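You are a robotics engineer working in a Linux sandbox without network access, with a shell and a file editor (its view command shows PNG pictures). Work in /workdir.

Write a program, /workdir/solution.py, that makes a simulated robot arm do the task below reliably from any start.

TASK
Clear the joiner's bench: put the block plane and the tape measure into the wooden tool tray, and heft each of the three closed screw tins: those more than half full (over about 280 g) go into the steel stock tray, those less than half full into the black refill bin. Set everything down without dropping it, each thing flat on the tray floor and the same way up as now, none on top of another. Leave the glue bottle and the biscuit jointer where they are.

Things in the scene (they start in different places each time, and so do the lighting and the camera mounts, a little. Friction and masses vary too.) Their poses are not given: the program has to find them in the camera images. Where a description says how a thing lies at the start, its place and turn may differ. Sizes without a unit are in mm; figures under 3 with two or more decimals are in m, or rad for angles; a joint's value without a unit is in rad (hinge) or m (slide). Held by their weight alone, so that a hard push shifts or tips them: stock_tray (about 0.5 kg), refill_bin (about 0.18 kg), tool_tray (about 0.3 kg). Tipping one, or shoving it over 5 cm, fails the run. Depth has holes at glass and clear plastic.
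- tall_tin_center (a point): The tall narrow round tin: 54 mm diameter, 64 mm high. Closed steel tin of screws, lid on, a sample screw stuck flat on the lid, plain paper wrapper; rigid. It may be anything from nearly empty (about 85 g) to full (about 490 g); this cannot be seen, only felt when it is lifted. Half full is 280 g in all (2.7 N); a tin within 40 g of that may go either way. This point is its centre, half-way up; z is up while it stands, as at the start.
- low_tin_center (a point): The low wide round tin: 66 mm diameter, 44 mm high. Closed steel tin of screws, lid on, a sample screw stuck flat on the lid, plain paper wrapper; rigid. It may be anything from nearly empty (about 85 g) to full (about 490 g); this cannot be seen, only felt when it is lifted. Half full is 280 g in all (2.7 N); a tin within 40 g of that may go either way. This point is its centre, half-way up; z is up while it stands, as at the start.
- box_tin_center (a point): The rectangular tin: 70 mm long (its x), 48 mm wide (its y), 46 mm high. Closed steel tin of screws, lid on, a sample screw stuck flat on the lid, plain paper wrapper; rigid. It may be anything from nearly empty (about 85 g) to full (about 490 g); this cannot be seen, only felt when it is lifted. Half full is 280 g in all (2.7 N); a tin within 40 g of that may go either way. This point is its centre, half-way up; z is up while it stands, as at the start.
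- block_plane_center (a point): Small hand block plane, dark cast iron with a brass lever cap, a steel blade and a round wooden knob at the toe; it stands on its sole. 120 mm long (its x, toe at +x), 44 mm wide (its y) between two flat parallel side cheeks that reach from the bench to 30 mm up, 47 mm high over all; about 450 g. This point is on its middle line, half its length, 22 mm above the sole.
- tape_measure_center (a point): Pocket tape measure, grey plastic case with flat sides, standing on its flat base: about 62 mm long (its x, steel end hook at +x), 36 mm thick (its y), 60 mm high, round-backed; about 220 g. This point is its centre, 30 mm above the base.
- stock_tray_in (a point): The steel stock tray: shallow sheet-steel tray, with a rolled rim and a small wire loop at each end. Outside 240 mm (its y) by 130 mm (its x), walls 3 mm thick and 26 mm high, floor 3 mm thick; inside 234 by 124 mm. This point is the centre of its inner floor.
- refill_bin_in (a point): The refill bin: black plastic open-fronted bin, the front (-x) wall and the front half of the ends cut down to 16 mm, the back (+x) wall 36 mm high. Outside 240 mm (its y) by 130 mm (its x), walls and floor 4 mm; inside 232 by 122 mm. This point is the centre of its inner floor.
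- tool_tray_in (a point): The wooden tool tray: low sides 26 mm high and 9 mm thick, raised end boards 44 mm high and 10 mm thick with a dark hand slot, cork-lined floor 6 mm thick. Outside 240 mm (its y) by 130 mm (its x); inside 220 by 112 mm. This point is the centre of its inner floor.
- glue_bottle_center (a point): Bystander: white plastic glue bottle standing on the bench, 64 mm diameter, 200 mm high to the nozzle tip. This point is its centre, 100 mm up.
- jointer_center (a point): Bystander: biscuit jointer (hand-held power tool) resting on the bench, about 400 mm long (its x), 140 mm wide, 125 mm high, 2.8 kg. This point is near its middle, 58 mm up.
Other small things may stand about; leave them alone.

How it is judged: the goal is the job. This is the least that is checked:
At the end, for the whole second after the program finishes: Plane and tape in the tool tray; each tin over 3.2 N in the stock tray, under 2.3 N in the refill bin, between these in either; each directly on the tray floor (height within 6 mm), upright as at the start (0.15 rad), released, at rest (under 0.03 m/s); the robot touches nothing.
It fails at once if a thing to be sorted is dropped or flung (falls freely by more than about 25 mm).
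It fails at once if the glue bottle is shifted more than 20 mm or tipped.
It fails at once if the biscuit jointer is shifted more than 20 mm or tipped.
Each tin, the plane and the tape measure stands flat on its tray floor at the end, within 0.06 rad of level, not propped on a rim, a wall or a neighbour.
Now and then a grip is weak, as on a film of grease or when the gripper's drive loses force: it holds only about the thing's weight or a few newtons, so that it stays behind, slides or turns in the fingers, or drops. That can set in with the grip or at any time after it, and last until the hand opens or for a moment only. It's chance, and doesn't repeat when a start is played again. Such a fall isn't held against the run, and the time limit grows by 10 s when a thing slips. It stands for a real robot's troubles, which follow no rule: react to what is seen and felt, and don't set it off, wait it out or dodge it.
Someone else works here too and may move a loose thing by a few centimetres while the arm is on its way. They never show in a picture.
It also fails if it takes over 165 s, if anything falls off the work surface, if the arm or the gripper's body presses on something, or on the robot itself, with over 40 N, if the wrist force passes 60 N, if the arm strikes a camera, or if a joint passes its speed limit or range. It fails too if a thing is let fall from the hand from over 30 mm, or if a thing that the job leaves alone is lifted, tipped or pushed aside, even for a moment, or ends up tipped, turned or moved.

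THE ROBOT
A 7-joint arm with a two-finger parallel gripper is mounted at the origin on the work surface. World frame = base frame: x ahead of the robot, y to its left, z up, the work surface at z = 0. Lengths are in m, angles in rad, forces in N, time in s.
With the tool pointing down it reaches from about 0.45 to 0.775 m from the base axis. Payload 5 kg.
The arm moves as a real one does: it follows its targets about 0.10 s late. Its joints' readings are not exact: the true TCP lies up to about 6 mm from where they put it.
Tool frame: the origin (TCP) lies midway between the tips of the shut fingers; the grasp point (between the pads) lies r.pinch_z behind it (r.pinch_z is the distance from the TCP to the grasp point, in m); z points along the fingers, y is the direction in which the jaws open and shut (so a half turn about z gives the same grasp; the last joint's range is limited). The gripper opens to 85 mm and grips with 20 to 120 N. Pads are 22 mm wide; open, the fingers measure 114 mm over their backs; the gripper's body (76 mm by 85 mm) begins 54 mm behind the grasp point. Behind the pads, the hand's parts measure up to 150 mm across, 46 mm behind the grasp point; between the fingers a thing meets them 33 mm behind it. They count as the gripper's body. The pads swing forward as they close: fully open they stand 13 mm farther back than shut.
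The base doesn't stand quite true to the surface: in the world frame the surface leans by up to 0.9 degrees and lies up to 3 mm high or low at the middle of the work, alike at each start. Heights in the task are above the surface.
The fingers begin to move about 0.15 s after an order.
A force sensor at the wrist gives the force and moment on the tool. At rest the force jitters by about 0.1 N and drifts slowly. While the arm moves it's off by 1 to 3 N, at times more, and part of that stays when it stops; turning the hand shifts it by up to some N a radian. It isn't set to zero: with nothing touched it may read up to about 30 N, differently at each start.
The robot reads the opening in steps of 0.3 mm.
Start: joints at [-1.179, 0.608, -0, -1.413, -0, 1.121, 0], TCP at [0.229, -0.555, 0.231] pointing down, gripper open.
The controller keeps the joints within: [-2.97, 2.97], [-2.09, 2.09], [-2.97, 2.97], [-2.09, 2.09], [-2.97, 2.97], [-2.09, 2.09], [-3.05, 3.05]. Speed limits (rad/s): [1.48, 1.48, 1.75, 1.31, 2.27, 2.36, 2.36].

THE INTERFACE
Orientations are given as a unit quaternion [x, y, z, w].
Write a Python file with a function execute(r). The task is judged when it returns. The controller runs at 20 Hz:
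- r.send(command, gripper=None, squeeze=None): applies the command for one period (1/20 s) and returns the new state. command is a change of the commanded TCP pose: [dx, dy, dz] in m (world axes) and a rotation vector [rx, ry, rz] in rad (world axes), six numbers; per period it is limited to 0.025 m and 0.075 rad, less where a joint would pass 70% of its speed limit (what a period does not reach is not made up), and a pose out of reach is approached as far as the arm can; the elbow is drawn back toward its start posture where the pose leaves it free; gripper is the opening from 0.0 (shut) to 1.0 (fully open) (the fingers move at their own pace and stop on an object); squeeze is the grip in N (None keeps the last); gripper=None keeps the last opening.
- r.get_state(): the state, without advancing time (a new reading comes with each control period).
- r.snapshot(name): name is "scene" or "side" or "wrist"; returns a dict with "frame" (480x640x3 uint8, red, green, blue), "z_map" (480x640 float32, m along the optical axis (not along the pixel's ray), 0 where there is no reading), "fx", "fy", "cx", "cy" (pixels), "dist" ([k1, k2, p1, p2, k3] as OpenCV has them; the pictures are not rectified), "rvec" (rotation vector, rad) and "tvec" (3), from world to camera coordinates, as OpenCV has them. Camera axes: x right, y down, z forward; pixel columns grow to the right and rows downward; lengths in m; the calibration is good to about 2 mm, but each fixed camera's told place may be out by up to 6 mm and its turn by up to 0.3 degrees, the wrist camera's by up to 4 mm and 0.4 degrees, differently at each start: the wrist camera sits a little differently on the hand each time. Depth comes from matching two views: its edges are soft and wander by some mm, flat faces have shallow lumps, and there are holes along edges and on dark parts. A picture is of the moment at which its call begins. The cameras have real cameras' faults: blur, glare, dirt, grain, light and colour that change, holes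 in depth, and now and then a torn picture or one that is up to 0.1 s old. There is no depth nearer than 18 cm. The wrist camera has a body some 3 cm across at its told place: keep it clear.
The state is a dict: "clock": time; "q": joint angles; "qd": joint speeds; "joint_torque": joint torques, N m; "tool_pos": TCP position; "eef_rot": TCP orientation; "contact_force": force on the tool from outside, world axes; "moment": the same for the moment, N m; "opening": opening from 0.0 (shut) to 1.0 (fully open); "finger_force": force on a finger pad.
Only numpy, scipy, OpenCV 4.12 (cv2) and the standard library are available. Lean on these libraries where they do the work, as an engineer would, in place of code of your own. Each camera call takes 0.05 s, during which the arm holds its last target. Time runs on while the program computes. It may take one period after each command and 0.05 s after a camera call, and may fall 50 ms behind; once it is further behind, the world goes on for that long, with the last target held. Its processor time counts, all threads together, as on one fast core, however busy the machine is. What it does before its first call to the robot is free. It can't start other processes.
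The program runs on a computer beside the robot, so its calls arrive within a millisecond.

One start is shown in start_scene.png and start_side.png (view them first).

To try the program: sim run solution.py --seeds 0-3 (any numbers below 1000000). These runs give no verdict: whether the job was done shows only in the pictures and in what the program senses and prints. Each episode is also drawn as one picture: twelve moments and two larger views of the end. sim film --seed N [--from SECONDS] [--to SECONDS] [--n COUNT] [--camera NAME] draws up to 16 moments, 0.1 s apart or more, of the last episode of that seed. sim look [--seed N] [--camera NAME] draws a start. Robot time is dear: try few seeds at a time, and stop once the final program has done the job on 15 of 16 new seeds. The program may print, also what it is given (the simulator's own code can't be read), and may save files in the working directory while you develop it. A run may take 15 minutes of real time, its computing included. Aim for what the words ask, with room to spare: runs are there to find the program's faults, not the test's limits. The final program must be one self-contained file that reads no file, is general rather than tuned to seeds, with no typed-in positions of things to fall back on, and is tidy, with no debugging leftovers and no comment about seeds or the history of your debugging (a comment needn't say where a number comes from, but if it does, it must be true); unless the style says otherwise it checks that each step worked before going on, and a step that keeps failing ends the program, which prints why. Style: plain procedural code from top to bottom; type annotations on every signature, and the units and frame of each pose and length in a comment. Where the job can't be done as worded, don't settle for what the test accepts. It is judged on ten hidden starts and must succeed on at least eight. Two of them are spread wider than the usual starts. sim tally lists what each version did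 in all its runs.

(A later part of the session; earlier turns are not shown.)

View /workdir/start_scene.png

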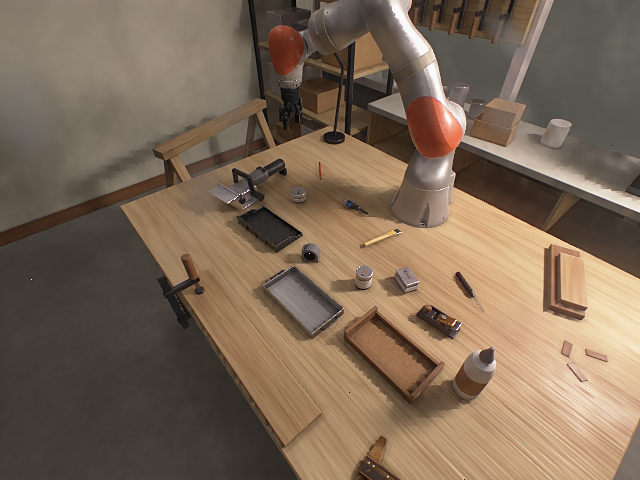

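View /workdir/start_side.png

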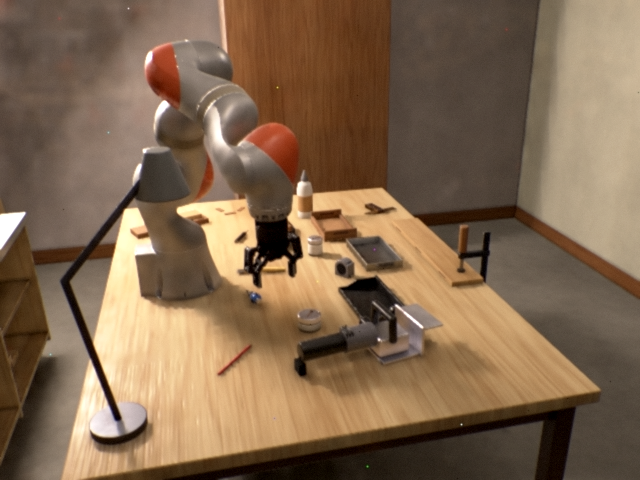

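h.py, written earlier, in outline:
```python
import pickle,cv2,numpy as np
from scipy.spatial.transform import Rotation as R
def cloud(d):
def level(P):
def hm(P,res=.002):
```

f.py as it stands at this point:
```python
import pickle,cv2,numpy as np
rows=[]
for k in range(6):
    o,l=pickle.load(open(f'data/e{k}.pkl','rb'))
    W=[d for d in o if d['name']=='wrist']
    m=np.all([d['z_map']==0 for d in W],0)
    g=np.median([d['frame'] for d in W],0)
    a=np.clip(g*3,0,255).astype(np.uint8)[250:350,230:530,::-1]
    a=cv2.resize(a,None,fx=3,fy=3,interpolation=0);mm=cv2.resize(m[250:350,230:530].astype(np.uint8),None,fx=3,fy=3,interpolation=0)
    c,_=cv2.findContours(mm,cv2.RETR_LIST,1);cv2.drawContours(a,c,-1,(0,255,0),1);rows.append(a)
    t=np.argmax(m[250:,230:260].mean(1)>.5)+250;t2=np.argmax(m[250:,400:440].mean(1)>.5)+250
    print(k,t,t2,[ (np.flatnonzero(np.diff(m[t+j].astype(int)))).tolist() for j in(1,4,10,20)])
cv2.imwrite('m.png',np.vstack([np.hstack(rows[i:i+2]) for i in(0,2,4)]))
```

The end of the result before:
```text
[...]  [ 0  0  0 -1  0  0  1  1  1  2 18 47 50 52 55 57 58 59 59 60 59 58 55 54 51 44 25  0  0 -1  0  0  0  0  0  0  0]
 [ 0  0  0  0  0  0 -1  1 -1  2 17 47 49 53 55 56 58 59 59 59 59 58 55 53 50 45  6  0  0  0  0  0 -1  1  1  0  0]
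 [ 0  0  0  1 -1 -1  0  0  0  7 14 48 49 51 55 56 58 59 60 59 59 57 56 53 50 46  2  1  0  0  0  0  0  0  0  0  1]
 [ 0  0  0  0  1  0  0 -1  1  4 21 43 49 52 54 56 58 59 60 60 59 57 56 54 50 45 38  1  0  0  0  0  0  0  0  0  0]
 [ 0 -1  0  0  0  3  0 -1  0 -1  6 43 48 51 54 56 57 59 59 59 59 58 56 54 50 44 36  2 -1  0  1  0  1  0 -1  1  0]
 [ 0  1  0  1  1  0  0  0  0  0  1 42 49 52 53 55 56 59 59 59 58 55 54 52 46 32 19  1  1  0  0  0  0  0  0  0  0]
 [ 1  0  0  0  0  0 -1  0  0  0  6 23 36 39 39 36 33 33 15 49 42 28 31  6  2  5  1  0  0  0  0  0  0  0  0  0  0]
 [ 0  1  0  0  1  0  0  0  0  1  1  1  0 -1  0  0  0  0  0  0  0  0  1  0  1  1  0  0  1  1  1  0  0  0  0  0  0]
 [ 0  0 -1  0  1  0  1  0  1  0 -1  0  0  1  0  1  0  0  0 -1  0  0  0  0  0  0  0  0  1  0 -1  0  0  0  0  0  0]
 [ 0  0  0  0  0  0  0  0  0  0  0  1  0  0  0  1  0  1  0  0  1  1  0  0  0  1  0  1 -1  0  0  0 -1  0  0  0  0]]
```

```bash
cd /workdir; cat > solution.py <<'E'
"""Clear the joiner's bench: tools into the wooden tray, screw tins sorted by weight.

The wrist camera's depth is turned into height maps, and each thing is found by
fitting a model of its shape. Every thing is seen from close by before it is
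gripped, weighed in the hand, lowered until it is felt to land, and seen again.

Conventions: lengths in m, angles in rad, forces in N, times in s.
  hand pose:  [x, y, z, yaw] of the TCP, world frame, tool pointing down; yaw is
              the heading of the tool's x axis (the jaws close across it).
  thing pose: [x, y, yaw] of a thing's centre, world frame; yaw is the heading
              of its long axis.
  own frame:  u along a thing's long axis (or the tool's x), v across it.
  height:     above the bench top, which leans a little in the world frame.
  height map: heights on a grid over world x (rows) and y (columns), NaN if unseen.
"""
from dataclasses import dataclass, field
from itertools import product
from typing import Any

import cv2
import numpy as np
from scipy import ndimage, optimize
from scipy.spatial.transform import Rotation

PERIOD = 0.05                       # s, one control period
HALF_FULL = 0.280 * 9.81            # N
SQUEEZE = 45.0                      # N
MAX_OPENING = 0.085                 # m
MAX_TWIST = 2.75                    # rad, hand yaw against the arm's heading
REACH = (0.44, 0.775)               # m from the base axis
MAX_TRIES = 5

CELL = 0.002                        # m, side of a height map cell
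MAP_ORIGIN = np.array([0.05, -0.80])  # m, world x and y of the map's corner
MAP_SHAPE = (420, 800)

# Outside length, width and height, m.
SIZE = {
    "plane": (0.120, 0.044, 0.047),
    "tape": (0.062, 0.036, 0.060),
    "box tin": (0.070, 0.048, 0.046),
    "low tin": (0.066, 0.066, 0.044),
    "tall tin": (0.054, 0.054, 0.064),
    "tool tray": (0.240, 0.130, 0.044),
    "stock tray": (0.240, 0.130, 0.026),
    "refill bin": (0.240, 0.130, 0.036),
}
# Inside length, inside width and floor thickness, m.
TRAYS = {
    "tool tray": (0.220, 0.112, 0.006),
    "stock tray": (0.234, 0.124, 0.003),
    "refill bin": (0.232, 0.122, 0.004),
}
# TCP above a thing's base when gripping it, m: the usual height, and one for tight spots.
GRIP_HEIGHTS = {
    "plane": (0.005, 0.012),
    "tape": (0.020, 0.032),
    "box tin": (0.012, 0.024),
    "low tin": (0.007, 0.019),
    "tall tin": (0.026, 0.036),
}
ITEMS = tuple(GRIP_HEIGHTS)
TINS = ("box tin", "low tin", "tall tin")
ROUND = ("low tin", "tall tin")

# The open fingers in the wrist picture when the camera sits as told, pixels: row of
# the tips, column of the left pad's face, and span from there to the right pad's back.
TIP_ROW, TIP_COLUMN, TIP_SPAN = 283.0, 279.3, 184.0
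TIP_RANGE = 0.141                   # m, camera to fingertips along the optical axis


@dataclass
class Sighting:
    """A shape model fitted to a height map."""
    pose: np.ndarray                # thing pose
    base: float                     # m, height of its underside
    tilt: float                     # rad from level
    match: float                    # share of the seen cells that agree with the model


@dataclass
class Grip:
    """A way of taking hold of a thing."""
    hand: np.ndarray                # hand pose
    height: float                   # m, TCP above the thing's base
    opening: float                  # m between the pads on the way down
    score: float                    # m, room for the hand less penalties


@dataclass
class Job:
    """The robot and all that is known so far."""
    r: Any
    hand: np.ndarray                # commanded hand pose
    mount_error: np.ndarray         # m, camera frame: seen less true place of a point
    bench: np.ndarray               # bench top, world frame: z = bench @ [x, y, 1], m
    heights: np.ndarray             # height map of everything that is in the way
    seen: dict[str, Sighting] = field(default_factory=dict)
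    target: dict[str, str] = field(default_factory=dict)    # thing -> its tray
    done: set[str] = field(default_factory=set)


# ---------------------------------------------------------------- geometry

def to_own(points: np.ndarray, origin: np.ndarray, yaw: float) -> np.ndarray:
    """World xy (m) to uv (m) in the frame at `origin` (world xy, m) turned by `yaw`."""
    c, s = np.cos(yaw), np.sin(yaw)
    return (points[..., :2] - origin[:2]) @ np.array([[c, -s], [s, c]])


def heading(yaw: float) -> np.ndarray:
    """Unit vector in world xy."""
    return np.array([np.cos(yaw), np.sin(yaw)])


def wrap(angle: float) -> float:
    """The same angle within half a turn of zero."""
    return (angle + np.pi) % (2 * np.pi) - np.pi


def hand_pose(xy: np.ndarray, z: float, yaw: float) -> np.ndarray:
    """Hand pose at world xy and z (m), its yaw unwrapped about the arm's heading."""
    azimuth = np.arctan2(xy[1], xy[0])
    return np.array([xy[0], xy[1], z, azimuth + wrap(yaw - azimuth)])


def twist_ok(hand: np.ndarray) -> bool:
    """Whether the last joint can give this hand pose."""
    return abs(hand[3] - np.arctan2(hand[1], hand[0])) < MAX_TWIST


def bench_z(job: Job, xy: np.ndarray) -> float:
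    """World z (m) of the bench top at world xy (m)."""
    return float(job.bench @ [xy[0], xy[1], 1.0])


def outline_distance(name: str, uv: np.ndarray) -> np.ndarray:
    """Distance (m) of own-frame points (m) outside a thing's outline, negative inside."""
    length, width, _ = SIZE[name]
    if name in ROUND:
        return np.linalg.norm(uv, axis=-1) - width / 2
    return np.maximum(abs(uv[..., 0]) - length / 2, abs(uv[..., 1]) - width / 2)


def cells_near(xy: np.ndarray, radius: float) -> tuple[tuple[slice, slice], np.ndarray]:
    """The map window within `radius` (m) of world xy (m), and its cells' world xy (m)."""
    low = np.clip((xy[:2] - radius - MAP_ORIGIN) / CELL, 0, MAP_SHAPE).astype(int)
    high = np.clip((xy[:2] + radius - MAP_ORIGIN) / CELL, 0, MAP_SHAPE).astype(int)
    window = (slice(low[0], high[0]), slice(low[1], high[1]))
    return window, MAP_ORIGIN + (np.moveaxis(np.mgrid[window], 0, -1) + 0.5) * CELL


# ---------------------------------------------------------------- shape models

def shape_height(name: str, uv: np.ndarray) -> np.ndarray:
    """Height (m) of a thing's top at own-frame points (m), as depth shows it."""
    u, v = uv[..., 0], uv[..., 1]
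    top = np.full(u.shape, SIZE[name][2])
    if name == "tape":
        top -= 0.015 * (u / 0.031) ** 2
    elif name == "plane":
        top = np.interp(u, [-0.060, -0.038, -0.008, 0.000, 0.034, 0.042],
                        [0.038, 0.044, 0.036, 0.019, 0.021, 0.008])
        cheeks = np.interp(u, [-0.060, -0.046, 0.034, 0.042], [0.010, 0.028, 0.026, 0.008])
        top = np.where(abs(v) > 0.016, cheeks, top)
        top[np.hypot(u - 0.039, v) < 0.011] = 0.043
    elif name in TRAYS:
        length, width, floor = TRAYS[name]
        ends, sides = abs(u) > length / 2 - 0.001, abs(v) > width / 2 - 0.001
        if name == "tool tray":
            top[~ends] = 0.026
        elif name == "refill bin":
            top[v > 0] = 0.016
        top[~(ends | sides)] = floor
    return np.where(outline_distance(name, uv) < 0, top, 0.0)


def render_model(name: str) -> np.ndarray:
    """Softened height (m) of a thing on a 1 mm own-frame grid, 0.3 m square."""
    uv = np.moveaxis(np.mgrid[-150:151, -150:151], 0, -1) * 0.001
    return ndimage.gaussian_filter(shape_height(name, uv + 1e-5), 2.0).astype(np.float32)


MODELS = {name: render_model(name) for name in SIZE}


def model_height(name: str, uv: np.ndarray) -> np.ndarray:
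    """Softened height (m) of a thing at own-frame points (m)."""
    return ndimage.map_coordinates(MODELS[name], np.moveaxis(uv * 1000 + 150, -1, 0), order=1)


def telling(name: str, uv: np.ndarray) -> np.ndarray:
    """Which own-frame points (m) count in a fit: a thing and its fringe, or a tray's walls."""
    distance = outline_distance(name, uv)
    return (distance < 0.009) & ((distance > -0.018) | (name not in TRAYS))


# ---------------------------------------------------------------- perception

def find_mount_error(shots: list[dict]) -> np.ndarray:
    """The wrist camera's offset (m, camera frame), from the open fingers' depth shadow."""
    shadow = np.mean([shot["z_map"] == 0 for shot in shots], axis=0) > 0.9
    row = np.mean([260 + np.argmax(shadow[260:, columns].mean(axis=1) > 0.5)
                   for columns in (slice(230, 260), slice(400, 440))])
    lines = shadow[int(row) + 3:int(row) + 6]
    left = np.median(249 + np.argmin(lines[:, 250:], axis=1))
    right = np.median(419 + np.argmin(lines[:, 420:], axis=1))
    shot = shots[0]
    centre, focal = np.array([shot["cx"], shot["cy"]]), np.array([shot["fx"], shot["fy"]])
    told = TIP_RANGE * np.append(([TIP_COLUMN, TIP_ROW] - centre) / focal, 1.0)
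    seen = TIP_RANGE * TIP_SPAN / (right - left) * np.append(([left, row] - centre) / focal, 1.0)
    if np.linalg.norm(seen - told) > 0.009:
        print("fingertips not made out; using the told camera pose")
        return np.zeros(3)
    return seen - told


def height_map(job: Job, shot: dict) -> np.ndarray:
    """Height map from one wrist picture; also refits the bench top to it."""
    rows, columns = np.nonzero(shot["z_map"])
    depth = shot["z_map"][rows, columns]
    camera = np.column_stack([(columns - shot["cx"]) / shot["fx"] * depth,
                              (rows - shot["cy"]) / shot["fy"] * depth, depth])
    points = (camera - job.mount_error - shot["tvec"]) @ Rotation.from_rotvec(shot["rvec"]).as_matrix()
    design = np.column_stack([points[::40, :2], np.ones(len(points[::40]))])
    for band in (0.014, 0.007, 0.004, 0.002, 0.002, 0.0015, 0.0015):
        level = abs(design @ job.bench - points[::40, 2]) < band
        if level.sum() > 300:
            job.bench = np.linalg.lstsq(design[level], points[::40, 2][level], rcond=None)[0]
    height = points[:, 2] - points[:, :2] @ job.bench[:2] - job.bench[2]
    i, j = np.floor((points[:, :2] - MAP_ORIGIN) / CELL).astype(int).T
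    keep = (i >= 0) & (i < MAP_SHAPE[0]) & (j >= 0) & (j < MAP_SHAPE[1]) & (height > -0.02)
    top = np.full(MAP_SHAPE[0] * MAP_SHAPE[1], -np.inf)
    np.maximum.at(top, i[keep] * MAP_SHAPE[1] + j[keep], height[keep])
    return np.where(np.isinf(top), np.nan, top).astype(np.float32).reshape(MAP_SHAPE)


def fuse(job: Job, shots: list[dict]) -> np.ndarray:
    """Median height map of several wrist pictures."""
    stack = np.sort([height_map(job, shot) for shot in shots], axis=0)
    count = np.isfinite(stack).sum(axis=0, keepdims=True)
    return np.take_along_axis(stack, np.concatenate([(count - 1) // 2, count // 2]), 0).mean(axis=0)


def coarse_pose(heights: np.ndarray, name: str, xy: np.ndarray, radius: float,
                yaws: np.ndarray) -> np.ndarray:
    """Thing pose within `radius` (m) of world xy (m) at which the model differs least."""
    half = int((np.hypot(*SIZE[name][:2]) / 2 + 0.01) / (2 * CELL))
    window, cells = cells_near(xy, radius + 2 * CELL * half)
    valid = np.isfinite(heights[window]).astype(np.float32)
    filled = np.clip(np.nan_to_num(heights[window]), 0.0, 0.09)
    known = cv2.pyrDown(valid)
    level = cv2.pyrDown(filled) / np.maximum(known, 1e-3)
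    known = (known > 0.2).astype(np.float32)
    cells = cells[::2, ::2]
    too_far = np.linalg.norm(cells - xy[:2], axis=-1) > radius
    offsets = np.moveaxis(np.mgrid[-half:half + 1, -half:half + 1], 0, -1) * 2 * CELL
    best_cost, best = np.inf, np.append(xy[:2], yaws[0])
    for yaw in yaws:
        uv = to_own(offsets, np.zeros(2), yaw)
        weight = telling(name, uv).astype(np.float32)
        model = model_height(name, uv) * weight
        area, energy, cross, power = (
            cv2.filter2D(image, -1, kernel, borderType=cv2.BORDER_CONSTANT)
            for image, kernel in ((known, weight), (known, model ** 2),
                                  (known * level, model), (known * level ** 2, weight)))
        cost = (power - 2 * cross + energy) / np.maximum(energy, 1e-6)
        cost[too_far | (area < 0.3 * weight.sum()) | (energy < 0.25 * (model ** 2).sum())] = np.inf
        index = np.unravel_index(np.argmin(cost), cost.shape)
        if cost[index] < best_cost:
            best_cost, best = cost[index], np.append(cells[index], yaw)
    return best


def refine(heights: np.ndarray, name: str, pose: np.ndarray) -> Sighting:
    """Robust fit of a thing's model, starting from a thing pose."""
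    window, cells = cells_near(pose, 0.15)
    use = telling(name, to_own(cells, pose, pose[2])) & np.isfinite(heights[window])
    if use.sum() < 100:
        return Sighting(pose, 0.0, 0.0, 0.0)
    points, measured = cells[use], heights[window][use]

    def residual(p: np.ndarray) -> np.ndarray:
        """Misfit (m) for p = thing pose, base height (m), and slopes along u and v."""
        uv = to_own(points, p, p[2])
        model = model_height(name, uv)
        share = np.clip(model / (0.6 * SIZE[name][2]), 0.0, 1.0)
        return model + share * (p[3] + uv @ p[4:]) - measured

    def jacobian(p: np.ndarray) -> np.ndarray:
        """Differences over steps wide enough to bridge the model's grid."""
        return optimize.approx_fprime(p, residual, [3e-4, 3e-4, 5e-3, 3e-4, 5e-3, 5e-3])

    p = np.append(pose, np.zeros(3))
    for loss, scale in (("soft_l1", 0.005), ("cauchy", 0.003)):
        p = optimize.least_squares(residual, p, jacobian, loss=loss, f_scale=scale, max_nfev=12,
                                   x_scale=[1, 1, 20, 1, 20, 20], ftol=1e-3).x
    uv = to_own(points, p, p[2])
    if name in TRAYS:
        body = model_height(name, uv) > 0.009
    else:
        body = outline_distance(name, uv) < -0.003
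    agree = abs(residual(p)) < 0.006
    fringe = outline_distance(name, uv) > 0.005
    clear = measured[fringe] < p[3] + 0.6 * SIZE[name][2]
    match = agree[body].sum() / max(body.sum(), 50) * clear.sum() / max(fringe.sum(), 1)
    return Sighting(p[:3], p[3], float(np.arctan(np.hypot(p[4], p[5]))), float(match))


def locate(heights: np.ndarray, name: str, xy: np.ndarray, radius: float,
           yaw: float | None = None) -> Sighting:
    """Best fit of a thing within `radius` (m) of world xy (m), near `yaw` if given."""
    if name in ROUND:
        yaws = np.zeros(1)
    elif yaw is not None:
        yaws = yaw + np.radians(np.arange(-25, 26, 5))
    else:
        span = 360 if name in ("plane", "refill bin") else 180
        yaws = np.radians(np.arange(0, span, 6 if name in TRAYS else 12))
    return refine(heights, name, coarse_pose(heights, name, xy, radius, yaws))


def credible(name: str, sighting: Sighting) -> bool:
    """Whether a fit is good enough to be the thing."""
    if name in TRAYS:
        return sighting.match > 0.4
    return sighting.match > 0.6 and -0.006 < sighting.base < 0.03 and sighting.tilt < 0.6


def look(job: Job) -> np.ndarray:
    """Height map from where the hand is; what lies under the camera enters the job's map."""
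    shots = [job.r.snapshot("wrist") for _ in range(3)]
    view = fuse(job, shots)
    window, _ = cells_near(job.hand[:2] + 0.05 * heading(job.hand[3]), 0.15)
    old, new = job.heights[window], view[window]
    # Tall things are partly too near to show, so they keep their surveyed height.
    job.heights[window] = np.where(np.isnan(new) | (old > 0.1), old, new)
    return view


def erase(job: Job, name: str) -> None:
    """Take a thing out of the job's map, where it was last seen."""
    pose = job.seen[name].pose
    window, cells = cells_near(pose, 0.09)
    job.heights[window][outline_distance(name, to_own(cells, pose, pose[2])) < 0.006] = np.nan


# ---------------------------------------------------------------- room for the hand

def obstacles(job: Job, xy: np.ndarray, radius: float, without: str | None = None) -> np.ndarray:
    """World xyz (m) of what stands within `radius` (m) of world xy (m), but for one thing."""
    window, cells = cells_near(xy, radius)
    height = cv2.medianBlur(np.nan_to_num(job.heights[window]), 3)[::2, ::2]
    points, height = cells[::2, ::2][height > 0.008], height[height > 0.008]
    points = np.column_stack([points, height + points @ job.bench[:2] + job.bench[2]])
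    if without is None:
        return points
    pose = job.seen[without].pose
    return points[outline_distance(without, to_own(points, pose, pose[2])) > 0.008]


def hand_boxes(opening: float) -> np.ndarray:
    """Hand as boxes in its own frame: centre u, v, half sizes, underside above the TCP (m)."""
    half, back = opening / 2, 0.013 * (opening / MAX_OPENING) ** 2.3
    return np.array([
        [0.0, half + 0.007, 0.012, 0.008, back],        # pads
        [0.0, -half - 0.007, 0.012, 0.008, back],
        [0.0, 0.0, 0.018, half + 0.024, back + 0.033],  # finger links
        [0.0, 0.0, 0.020, 0.075, 0.060],                # knuckles
        [0.0, 0.0, 0.040, 0.045, 0.070],                # body
        [0.065, 0.015, 0.030, 0.030, 0.120],            # camera
        [0.0, 0.0, 0.055, 0.055, 0.135],                # flange
        [0.0, 0.0, 0.085, 0.085, 0.195],                # wrist
    ])


def box_gaps(points: np.ndarray, hand: np.ndarray, boxes: np.ndarray) -> np.ndarray:
    """Level distance (m) from each world point (m) to each box of a hand at a hand pose."""
    uv = to_own(points, hand, hand[3])
    return np.maximum(abs(uv[:, :1] - boxes[:, 0]) - boxes[:, 2], abs(uv[:, 1:] - boxes[:, 1]) - boxes[:, 3])


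def room(points: np.ndarray, hand: np.ndarray, opening: float) -> float:
    """Least distance (m) from world points (m) to the hand coming down to a hand pose."""
    boxes = hand_boxes(opening)
    gaps = np.maximum(box_gaps(points, hand, boxes), hand[2] + boxes[:, 4] - points[:, 2:])
    return float(gaps.min(initial=0.1))


def arc(start: np.ndarray, goal: np.ndarray, shares: np.ndarray) -> np.ndarray:
    """Hand poses at given shares of the way from start to goal, swinging round the base."""
    a, b = (np.array([np.hypot(*p[:2]), np.arctan2(p[1], p[0]), p[2], p[3]]) for p in (start, goal))
    radius, azimuth, z, yaw = (a + np.outer(shares, b - a)).T
    return np.column_stack([radius * np.cos(azimuth), radius * np.sin(azimuth), z, yaw])


def passing_z(job: Job, goal: np.ndarray, load: np.ndarray | None) -> float:
    """World z (m) at which the TCP can swing to a hand pose; `load` is one more hand box."""
    boxes = hand_boxes(MAX_OPENING) if load is None else np.vstack([hand_boxes(MAX_OPENING), load])
    span = np.linalg.norm(goal[:2] - job.hand[:2])
    points = obstacles(job, (goal[:2] + job.hand[:2]) / 2, span / 2 + 0.2)
    needed = points[:, 2:] - boxes[:, 4] + 0.03
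    steps = 2 + int(span / 0.025 + abs(goal[3] - job.hand[3]) / 0.3)
    return max(needed[box_gaps(points, hand, boxes) < 0.02].max(initial=0.0)
               for hand in arc(job.hand, goal, np.linspace(0.0, 1.0, steps)))


# ---------------------------------------------------------------- motion

def orientation(yaw: float) -> Rotation:
    """Tool pointing down with its x axis at `yaw`, world frame."""
    return Rotation.from_euler("xz", [np.pi, yaw])


def step(job: Job, hand: np.ndarray) -> dict:
    """Command a hand pose for one period."""
    change = hand - job.hand
    job.hand = hand.copy()
    return job.r.send([*change[:3], 0.0, 0.0, change[3]])


def hold(job: Job, periods: int) -> list[dict]:
    """Stand still; the states meanwhile."""
    return [step(job, job.hand) for _ in range(periods)]


def mean_of(states: list[dict], key: str) -> np.ndarray:
    """Average of one reading."""
    return np.mean([state[key] for state in states], axis=0)


def move(job: Job, goal: np.ndarray, speed: float = 0.4, force_limit: float = np.inf,
         least_opening: float = 0.0) -> bool:
    """Go smoothly to a hand pose at up to `speed` (m/s).

    Gives up if the force changes by `force_limit` (N), backing off at once, or if the
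    fingers close to less than `least_opening` (m), which means that the load is gone.
    """
    length = np.linalg.norm(np.diff(arc(job.hand, goal, np.linspace(0, 1, 9))[:, :3], axis=0), axis=1).sum()
    duration = max(1.5 * length / speed, np.sqrt(length / 0.2), 1.2 * abs(goal[3] - job.hand[3]))
    time = np.linspace(0.0, 1.0, int(duration / PERIOD) + 2)[1:]
    force = job.r.get_state()["contact_force"]
    for hand in arc(job.hand, goal, time * time * (3 - 2 * time)):
        state = step(job, hand)
        if np.linalg.norm(state["contact_force"] - force) > force_limit:
            step(job, np.append(state["tool_pos"] + [0.0, 0.0, 0.004], hand[3]))
            return False
        if state["opening"] * MAX_OPENING < least_opening:
            return False
    return True


def settle(job: Job) -> bool:
    """Come to rest and make up what the controller left out; whether the hand is there."""
    for _ in range(3):
        for _ in range(20):
            state = hold(job, 2)[-1]
            if np.abs(state["qd"]).max() < 0.008:
                break
        shift = job.hand[:3] - state["tool_pos"]
        turn = (orientation(job.hand[3]) * Rotation.from_quat(state["eef_rot"]).inv()).as_rotvec()
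        if np.linalg.norm(shift) < 0.0015 and np.linalg.norm(turn) < 0.01:
            return True
        periods = 2 + int(max(np.linalg.norm(shift) / 0.004, np.linalg.norm(turn) / 0.02))
        for _ in range(periods):
            job.r.send(np.append(shift, turn) / periods)
    job.hand[:3] = hold(job, 6)[-1]["tool_pos"]
    return False


def at_z(hand: np.ndarray, z: float) -> np.ndarray:
    """The same hand pose at another world z (m)."""
    return np.array([hand[0], hand[1], z, hand[3]])


def travel(job: Job, goal: np.ndarray, load: np.ndarray | None = None, least_opening: float = 0.0) -> bool:
    """Go to a hand pose over whatever is in the way; False if the load is lost."""
    z = passing_z(job, goal, load)
    legs = [at_z(job.hand, z)] if z > job.hand[2] + 0.004 else []
    legs += [at_z(goal, z), goal] if z > goal[2] + 0.004 else [goal]
    speed = 0.45 if load is None else 0.28
    if not all(move(job, leg, speed, least_opening=least_opening) for leg in legs):
        return False
    settle(job)
    return True


def set_fingers(job: Job, opening: float) -> float:
    """Order an opening (m) and wait for the fingers to stop; the opening reached (m)."""
    readings = [job.r.send(np.zeros(6), gripper=opening / MAX_OPENING, squeeze=SQUEEZE)["opening"]]
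    while len(readings) < 7 or (np.ptp(readings[-4:]) > 0.005 and len(readings) < 50):
        readings.append(hold(job, 1)[0]["opening"])
    return readings[-1] * MAX_OPENING


def lower_until_felt(job: Job, landing_z: float, least_opening: float) -> bool:
    """Lower the load until something bears it, as expected at TCP world z `landing_z` (m)."""
    free = mean_of(hold(job, 4), "contact_force")[2]
    speed = 0.0
    while job.hand[2] > landing_z - 0.006:
        speed = min(speed + 0.015, np.interp(job.hand[2] - landing_z, [0.004, 0.012, 0.035, 0.06],
                                             [0.012, 0.035, 0.04, 0.1]))
        state = step(job, at_z(job.hand, job.hand[2] - speed * PERIOD))
        if state["opening"] * MAX_OPENING < least_opening:
            return False
        if state["contact_force"][2] - free > 4.0:
            step(job, at_z(job.hand, (job.hand[2] + state["tool_pos"][2]) / 2))
            speed = 0.0
            if mean_of(hold(job, 4)[2:], "contact_force")[2] - free > 3.0:
                return True
    return False


# ---------------------------------------------------------------- the job's steps

def survey(job: Job) -> bool:
    """Map the bench from above and find the trays and the things; whether all were found."""
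    set_fingers(job, MAX_OPENING)
    move(job, at_z(job.hand, max(job.hand[2], 0.23)))
    azimuths = np.linspace(-0.85, 0.85, 6)
    shots = []
    for azimuth in azimuths if job.hand[1] < 0 else azimuths[::-1]:
        move(job, hand_pose(0.5 * heading(azimuth), 0.34, azimuth))
        settle(job)
        shots.append(job.r.snapshot("wrist"))
    job.mount_error = find_mount_error(shots)
    job.heights = fuse(job, shots)
    return identify(job)


def identify(job: Job) -> bool:
    """Find everything in the job's map; the best fit claims its place first."""
    heights, middle = job.heights.copy(), np.array([0.55, 0.0])     # m, world xy
    _, cells = cells_near(middle, 1.0)
    heights[abs(np.linalg.norm(cells, axis=-1) - 0.62) > 0.3] = np.nan
    for group in (ITEMS, TRAYS):
        fits = {name: locate(heights, name, middle, 0.7) for name in group}
        while fits:
            name = max(fits, key=lambda other: fits[other].match)
            sighting = fits.pop(name)
            if not credible(name, sighting):
                print(f"the {name} is not to be seen standing on the bench")
                return False
            job.seen[name] = sighting
            heights[outline_distance(name, to_own(cells, sighting.pose, sighting.pose[2])) < 0.004] = 0.0
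            for other, fit in fits.items():
                if outline_distance(name, to_own(fit.pose, sighting.pose, sighting.pose[2])) < 0.01:
                    fits[other] = locate(heights, other, middle, 0.7)
    return True


def plan_grip(job: Job, name: str) -> Grip:
    """The grip on a thing that leaves the hand most room and needs little turning."""
    sighting = job.seen[name]
    xy, yaw = sighting.pose[:2], sighting.pose[2]
    points = obstacles(job, xy, 0.14, without=name)
    yaws = job.hand[3] + np.arange(16) * np.pi / 8 if name in ROUND else (yaw, yaw + np.pi)
    base_z = bench_z(job, xy) + (sighting.base if sighting.base > 0.002 else 0.0)
    grips = []
    for yaw, height, slack in product(yaws, GRIP_HEIGHTS[name], (0.024, 0.012)):
        hand = hand_pose(xy, base_z + height, yaw)
        opening = min(SIZE[name][1] + slack, MAX_OPENING)
        penalty = 0.001 * abs(hand[3] - job.hand[3]) + 0.3 * (height - GRIP_HEIGHTS[name][0]) + 0.3 * (0.024 - slack)
        if twist_ok(hand):
            grips.append(Grip(hand, height, opening, min(room(points, hand, opening), 0.012) - penalty))
    return max(grips, key=lambda grip: grip.score)


def viewing_z(job: Job, name: str) -> float:
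    """Lowest TCP world z (m) above a thing at which its top still shows in depth."""
    sighting = job.seen[name]
    return bench_z(job, sighting.pose) + max(sighting.base, 0.0) + SIZE[name][2] + 0.052


def sight(job: Job, name: str, radius: float) -> bool:
    """Look for a thing within `radius` (m) of where it was last known; whether it is there."""
    sighting = locate(look(job), name, job.seen[name].pose, radius)
    if credible(name, sighting):
        job.seen[name] = sighting
    return credible(name, sighting)


def search(job: Job, name: str) -> bool:
    """Find a thing that is not where it was, from higher up or else by a new survey."""
    xy = job.seen[name].pose[:2]
    azimuth = np.arctan2(xy[1], xy[0])
    radius = np.clip(np.linalg.norm(xy) - 0.06, REACH[0] + 0.02, 0.68)
    job.r.send(np.zeros(6), gripper=1.0)
    travel(job, hand_pose(radius * heading(azimuth), 0.24, azimuth))
    return sight(job, name, 0.15) or survey(job)


def hover(job: Job, name: str) -> Grip | None:
    """Get right above a thing, following it if it has moved; the grip to take."""
    grip = plan_grip(job, name)
    for _ in range(4):
        job.r.send(np.zeros(6), gripper=1.0)
        travel(job, at_z(grip.hand, viewing_z(job, name)))
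        found = sight(job, name, 0.07)
        if not found and not search(job, name):
            return None
        grip = plan_grip(job, name)
        offset = grip.hand - job.hand
        if found and np.linalg.norm(offset[:2]) < 0.007 and abs(offset[3]) < 0.15:
            return grip
    return None


def weight_gained(empty: list[dict], loaded: list[dict]) -> float:
    """Weight (N) from states at one pose, by the wrist sensor and the shoulder's torque."""
    by_wrist = mean_of(empty, "contact_force")[2] - mean_of(loaded, "contact_force")[2]
    lever = mean_of(loaded, "tool_pos")[:2] @ heading(mean_of(loaded, "q")[0])     # m
    by_shoulder = (mean_of(empty, "joint_torque")[1] - mean_of(loaded, "joint_torque")[1]) / lever
    print(f"  weight {by_wrist:.2f} N by the wrist, {by_shoulder:.2f} N by the shoulder")
    return float(by_wrist + by_shoulder) / 2


def pick(job: Job, name: str) -> Grip | None:
    """Grip and lift a thing, and settle a tin's tray by its weight; None if it failed."""
    grip = hover(job, name)
    if grip is None:
        print(f"  could not get a steady view of the {name}")
        return None
    above, width = job.hand.copy(), SIZE[name][1]
    job.r.send(np.zeros(6), gripper=grip.opening / MAX_OPENING)
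    empty = hold(job, 6)
    move(job, at_z(grip.hand, above[2] - 0.03))
    if not move(job, grip.hand, 0.08, force_limit=8.0):
        print("  the fingers met something on the way down")
        move(job, at_z(job.hand, above[2]))
        return None
    hold(job, 2)
    opening = set_fingers(job, 0.0)
    if abs(opening - width) > 0.005:
        print(f"  the fingers closed to {opening * 1000:.0f} mm, not {width * 1000:.0f} mm")
        set_fingers(job, grip.opening)
        move(job, at_z(job.hand, above[2]))
        return None
    move(job, above, 0.12)
    settle(job)
    loaded = hold(job, 10)[2:]
    weight = weight_gained(empty, loaded)
    if loaded[-1]["opening"] * MAX_OPENING < width - 0.006 or weight < 0.4:
        print("  it slipped out of the fingers")
        return None
    if name in TINS:
        job.target[name] = "stock tray" if weight > HALF_FULL else "refill bin"
    erase(job, name)
    return grip


def extent_along(job: Job, name: str, tray: str) -> tuple[float, float]:
    """From where to where (m, tray's u) a thing reaches along a tray."""
    pose, tray_pose = job.seen[name].pose, job.seen[tray].pose
    length, width, _ = SIZE[name]
    turn = pose[2] - tray_pose[2]
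    half = width / 2 if name in ROUND else (length * abs(np.cos(turn)) + width * abs(np.sin(turn))) / 2
    u = to_own(pose, tray_pose, tray_pose[2])[0]
    return u - half, u + half


def plan_place(job: Job, name: str, grip: Grip, yaw: float | None = None) -> np.ndarray | None:
    """Hand pose that stands a thing in its tray's row, leaving even gaps for those to come."""
    tray = job.target[name]
    pose, (inside, _, floor) = job.seen[tray].pose, TRAYS[tray]
    others = [other for other in ITEMS if other != name]
    taken = sorted(extent_along(job, other, tray) for other in others
                   if outline_distance(tray, to_own(job.seen[other].pose, pose, pose[2])) < 0)
    edges = np.array([-inside / 2, *np.ravel(taken), inside / 2]).reshape(-1, 2)
    start, end = max(edges, key=lambda free: free[1] - free[0])
    if end - start < SIZE[name][0] + 0.003:
        return None
    coming = [name] + [other for other in others if other not in job.done
                       and (other in TINS) == (name in TINS) and job.target.get(other, tray) == tray]
    gap = max((end - start - sum(SIZE[other][0] for other in coming)) / (len(coming) + 1), 0.006)
    inset = min(gap + SIZE[name][0] / 2, (end - start) / 2)
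    points = obstacles(job, pose, 0.25)
    best_score, best = -np.inf, None
    for u, turn in product((start + inset, end - inset), (0.0, np.pi)):
        xy = pose[:2] + u * heading(pose[2])
        hand = hand_pose(xy, bench_z(job, xy) + floor + grip.height, pose[2] + turn)
        score = (min(room(points, hand, SIZE[name][1] + 0.010), 0.006)
                 + min(room(points[points[:, 2] > 0.08], hand, MAX_OPENING), 0.03)
                 - max(np.linalg.norm(xy) - (REACH[1] - 0.02), 0.0)
                 - 0.001 * abs(hand[3] - job.hand[3]) - 0.005 * np.linalg.norm(xy - job.hand[:2]))
        if twist_ok(hand) and (yaw is None or abs(wrap(hand[3] - yaw)) < 1.0) and score > best_score:
            best_score, best = score, hand
    return best


def sight_tray(job: Job, tray: str, view: np.ndarray) -> bool:
    """Refit a tray in a height map; what was set down in it moves along with it."""
    old = job.seen[tray].pose
    sighting = locate(view, tray, old, 0.06, old[2])
    if not credible(tray, sighting):
        return False
    job.seen[tray], new = sighting, sighting.pose
    for name in job.done:
        if job.target[name] == tray:
            pose = job.seen[name].pose
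            uv = to_own(pose, old, old[2])
            job.seen[name].pose = np.append(new[:2] + to_own(uv, np.zeros(2), -new[2]), pose[2] + new[2] - old[2])
    return True


def place(job: Job, name: str, grip: Grip) -> bool:
    """Carry the held thing to its tray and set it down; False if it was lost on the way."""
    tray, (length, width, _) = job.target[name], SIZE[name]
    load = np.array([0.0, 0.0, length / 2, width / 2, -grip.height])    # hand box, m
    least = width - 0.006
    goal = plan_place(job, name, grip)
    if goal is None:
        raise RuntimeError(f"no room for the {name} in the {tray}")
    # Stop short of the tray's middle, so that the camera sees the tray past the load.
    xy = job.seen[tray].pose[:2] - 0.06 * heading(goal[3])
    xy *= min(1.0, (REACH[1] - 0.01) / np.linalg.norm(xy))
    outlook = hand_pose(xy, bench_z(job, xy) + grip.height + 0.085, goal[3])
    if not travel(job, at_z(outlook, max(outlook[2], passing_z(job, outlook, load))), load, least):
        return False
    if not sight_tray(job, tray, look(job)):
        if not travel(job, at_z(job.hand, job.hand[2] + 0.07), load, least):
            return False
        if not sight_tray(job, tray, look(job)):
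            print(f"  the {tray} is hidden; going by where it was last seen")
    goal = plan_place(job, name, grip, goal[3])
    if goal is None:
        raise RuntimeError(f"no room for the {name} in the {tray}")
    if not travel(job, at_z(goal, max(goal[2] + 0.06, passing_z(job, goal, load))), load, least):
        return False
    felt = lower_until_felt(job, goal[2], least)
    print(f"  landing {'felt' if felt else 'not felt'} {(job.hand[2] - goal[2]) * 1000:.1f} mm above the expected height")
    if job.r.get_state()["opening"] * MAX_OPENING < least:
        return False
    set_fingers(job, width + 0.010)
    return True


def stands_in_tray(job: Job, name: str) -> bool:
    """Whether a thing was last seen level on the floor of its tray."""
    sighting, tray = job.seen[name], job.target[name]
    pose, (length, width, floor) = job.seen[tray].pose, TRAYS[tray]
    u, v = to_own(sighting.pose, pose, pose[2])
    print(f"  {name} in the {tray} at {u * 1000:.0f}, {v * 1000:.0f} mm, "
          f"{(sighting.base - floor) * 1000:.1f} mm off the floor, tilt {sighting.tilt:.3f} rad")
    return (abs(u) < length / 2 and abs(v) < width / 2
            and abs(sighting.base - floor) < 0.004 and sighting.tilt < 0.07)


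def transfer(job: Job, name: str) -> bool:
    """One try at taking a thing to its tray; whether it is seen standing there."""
    grip = pick(job, name)
    if grip is None:
        return False
    placed = place(job, name, grip)
    job.seen[name] = Sighting(job.hand[[0, 1, 3]], TRAYS[job.target[name]][2], 0.0, 0.0)
    move(job, at_z(job.hand, max(job.hand[2], viewing_z(job, name))), 0.2)
    if not placed:
        print("  it fell out of the fingers")
        search(job, name)
        return False
    job.r.send(np.zeros(6), gripper=1.0)
    settle(job)
    hold(job, 6)
    return (sight(job, name, 0.04) or search(job, name)) and stands_in_tray(job, name)


def inspect(job: Job) -> None:
    """Look into each used tray once more and strike off what does not stand right."""
    for tray in sorted(set(job.target.values()), key=lambda t: abs(job.seen[t].pose[1] - job.hand[1])):
        pose = job.seen[tray].pose
        azimuth = np.arctan2(pose[1], pose[0])
        travel(job, hand_pose(pose[:2] - 0.06 * heading(azimuth), 0.19, azimuth))
        view = look(job)
        sight_tray(job, tray, view)
        for name in [name for name in ITEMS if job.target[name] == tray]:
            sighting = locate(view, name, job.seen[name].pose, 0.05)
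            if credible(name, sighting):
                job.seen[name] = sighting
            if not (credible(name, sighting) and stands_in_tray(job, name)):
                job.done.discard(name)


def clear_bench(job: Job) -> None:
    """Do the whole job; raises RuntimeError with the reason if a step keeps failing."""
    if not (survey(job) or survey(job)):
        raise RuntimeError("not everything could be found")
    tries = dict.fromkeys(ITEMS, 0)
    while len(job.done) < len(ITEMS):
        name = max((name for name in ITEMS if name not in job.done), key=lambda name: (
            plan_grip(job, name).score - 0.01 * np.linalg.norm(job.seen[name].pose[:2] - job.hand[:2])))
        tries[name] += 1
        if tries[name] > MAX_TRIES:
            raise RuntimeError(f"the {name} could not be put away in {MAX_TRIES} tries")
        print(f"{job.r.get_state()['clock']:.1f} s: {name}")
        if transfer(job, name):
            job.done.add(name)
        if len(job.done) == len(ITEMS):
            inspect(job)


def execute(r: Any) -> None:
    """Entry point."""
    cv2.setNumThreads(1)
    state = r.get_state()
    x_axis = Rotation.from_quat(state["eef_rot"]).apply([1.0, 0.0, 0.0])
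    hand = hand_pose(state["tool_pos"], state["tool_pos"][2], np.arctan2(x_axis[1], x_axis[0]))
    job = Job(r, hand, np.zeros(3), np.zeros(3), np.full(MAP_SHAPE, np.nan, np.float32),
              target={"plane": "tool tray", "tape": "tool tray"})
    try:
        clear_bench(job)
        print("the bench is clear")
    except RuntimeError as reason:
        print(f"stopped: {reason}")
E
cat > t.py <<'E'
import pickle,time,sys
from solution import *
from h import col
cv2.setNumThreads(1)
np.set_printoptions(precision=4,suppress=True)
ims=[]
for k in range(6):
    o,l=pickle.load(open(f'data/e{k}.pkl','rb'))
    W=o[3::2] if k==0 else o[3:8]
    job=Job(None,np.zeros(4),find_mount_error(W),np.zeros(3),None)
    t=time.time();job.heights=fuse(job,W);t1=time.time();ok=identify(job);print(k,ok,job.mount_error,job.bench,t1-t,time.time()-t1)
    for n,s in job.seen.items(): print('  ',n,s.pose,'%.4f %.3f %.2f'%(s.base,s.tilt,s.match))
    im=col(np.nan_to_num(job.heights,nan=-1));_,c=cells_near(np.array([.5,0]),1)
    for n,s in job.seen.items():
        im[abs(outline_distance(n,to_own(c,s.pose,s.pose[2])))<.0008]=255
        cv2.putText(im,n,tuple(((s.pose[:2]-MAP_ORIGIN)/CELL).astype(int)[::-1].tolist()),0,.4,(255,255,255))
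    ims.append(im[100:])
cv2.imwrite('m.png',np.vstack([np.hstack(ims[i:i+2]) for i in(0,2,4)]))
E
python3 t.py
```

View /workdir/m.png

```text
the stock tray is not to be seen standing on the bench
0 False [-0.0029  0.0028  0.0008] [-0.0133 -0.0161  0.0046] 0.1342160701751709 3.158566951751709
   box tin [0.4316 0.387  0.2802] 0.0009 0.005 1.00
   tape [0.4905 0.2528 0.7597] -0.0000 0.018 1.00
   tall tin [ 0.4985 -0.2095 -0.2753] -0.0009 0.016 0.99
   low tin [ 0.4108 -0.1268 -0.0878] -0.0013 0.007 0.97
   plane [ 0.3594 -0.2558  4.3457] 0.0009 0.023 0.91
   tool tray [ 0.5565 -0.4025  1.6405] 0.0020 0.002 0.74
   refill bin [0.5957 0.3521 1.6916] -0.0138 0.086 0.45
the stock tray is not to be seen standing on the bench
1 False [0.0004 0.004  0.0031] [-0.009 -0.017  0.005] 0.1143498420715332 3.173245429992676
   box tin [0.4522 0.0314 2.374 ] 0.0006 0.014 1.00
   low tin [ 0.4084  0.1532 -0.1138] -0.0013 0.014 1.00
   tall tin [ 0.5433 -0.1295 -0.2758] -0.0009 0.013 1.00
   tape [ 0.4854 -0.3783  0.5743] -0.0001 0.040 0.97
   plane [0.3542 0.2287 0.3877] 0.0007 0.020 0.88
   tool tray [0.6114 0.1073 1.653 ] 0.0016 0.008 0.79
   refill bin [ 0.7625 -0.3612  4.8146] -0.0114 0.161 0.62
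the stock tray is not to be seen standing on the bench
2 False [-0.0002 -0.0007  0.0039] [-0.0138 -0.0151  0.0062] 0.1334085464477539 3.2257378101348877
   low tin [ 0.4744  0.2016 -0.0558] -0.0013 0.012 1.00
   tape [0.3939 0.4049 2.6232] -0.0002 0.066 0.99
   box tin [0.4508 0.0933 2.4784] 0.0005 0.003 0.99
   tall tin [ 0.5192 -0.2487  0.0782] -0.0010 0.008 0.99
   plane [ 0.4904 -0.3478  2.6964] 0.0010 0.028 0.89
   tool tray [0.6392 0.0546 1.5202] 0.0014 0.008 0.77
   refill bin [ 0.6618 -0.2095  1.5772] 0.0036 0.081 0.59
the stock tray is not to be seen standing on the bench
3 False [-0.      0.0012 -0.0008] [-0.0146 -0.0137  0.0057] 0.10475301742553711 3.2473866939544678
   tape [ 0.4888 -0.1652  1.6754] -0.0005 0.039 0.99
   tall tin [ 0.4411  0.0661 -0.2291] -0.0010 0.018 0.99
   box tin [0.3349 0.3923 2.6745] 0.0008 0.002 0.98
   low tin [ 0.4156 -0.3094  0.11  ] -0.0014 0.015 0.98
   plane [0.3466 0.2425 5.6963] 0.0005 0.029 0.91
   tool tray [ 0.6796 -0.1855  1.6748] 0.0018 0.008 0.78
   refill bin [0.6111 0.1088 1.595 ] -0.0028 0.025 0.55
the stock tray is not to be seen standing on the bench
4 False [ 0.0007 -0.0021  0.0015] [-0.011  -0.0155  0.0058] 0.09658122062683105 3.092196464538574
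   low tin [ 0.4397 -0.1679 -0.1888] -0.0014 0.012 1.00
   tape [ 0.51   -0.0287  1.1615] -0.0004 0.004 1.00
   tall tin [0.378  0.412  0.1408] -0.0009 0.004 0.99
   box tin [ 0.4689 -0.3985  2.3175] 0.0006 0.022 0.97
   plane [0.3966 0.1848 5.0553] 0.0006 0.023 0.93
   tool tray [0.6526 0.2325 1.5552] 0.0019 0.005 0.78
   refill bin [ 0.6115 -0.2986  1.6583] -0.0014 0.013 0.57
the stock tray is not to be seen standing on the bench
5 False [ 0.0012  0.002  -0.0023] [-0.0142 -0.0145  0.0056] 0.0986170768737793 3.165266990661621
   low tin [ 0.3974 -0.1637  0.1414] -0.0013 0.009 1.00
   box tin [0.3353 0.2657 1.0295] 0.0005 0.012 1.00
   tall tin [ 0.3116  0.3826 -0.5645] -0.0011 0.028 0.98
   tape [ 0.4323 -0.3928  2.9166] -0.0003 0.072 0.97
   plane [0.4792 0.0143 1.6576] 0.0003 0.059 0.94
   tool tray [ 0.6438 -0.3026  1.6649] 0.0018 0.008 0.77
   refill bin [0.6114 0.0973 1.5858] -0.0014 0.008 0.54
```

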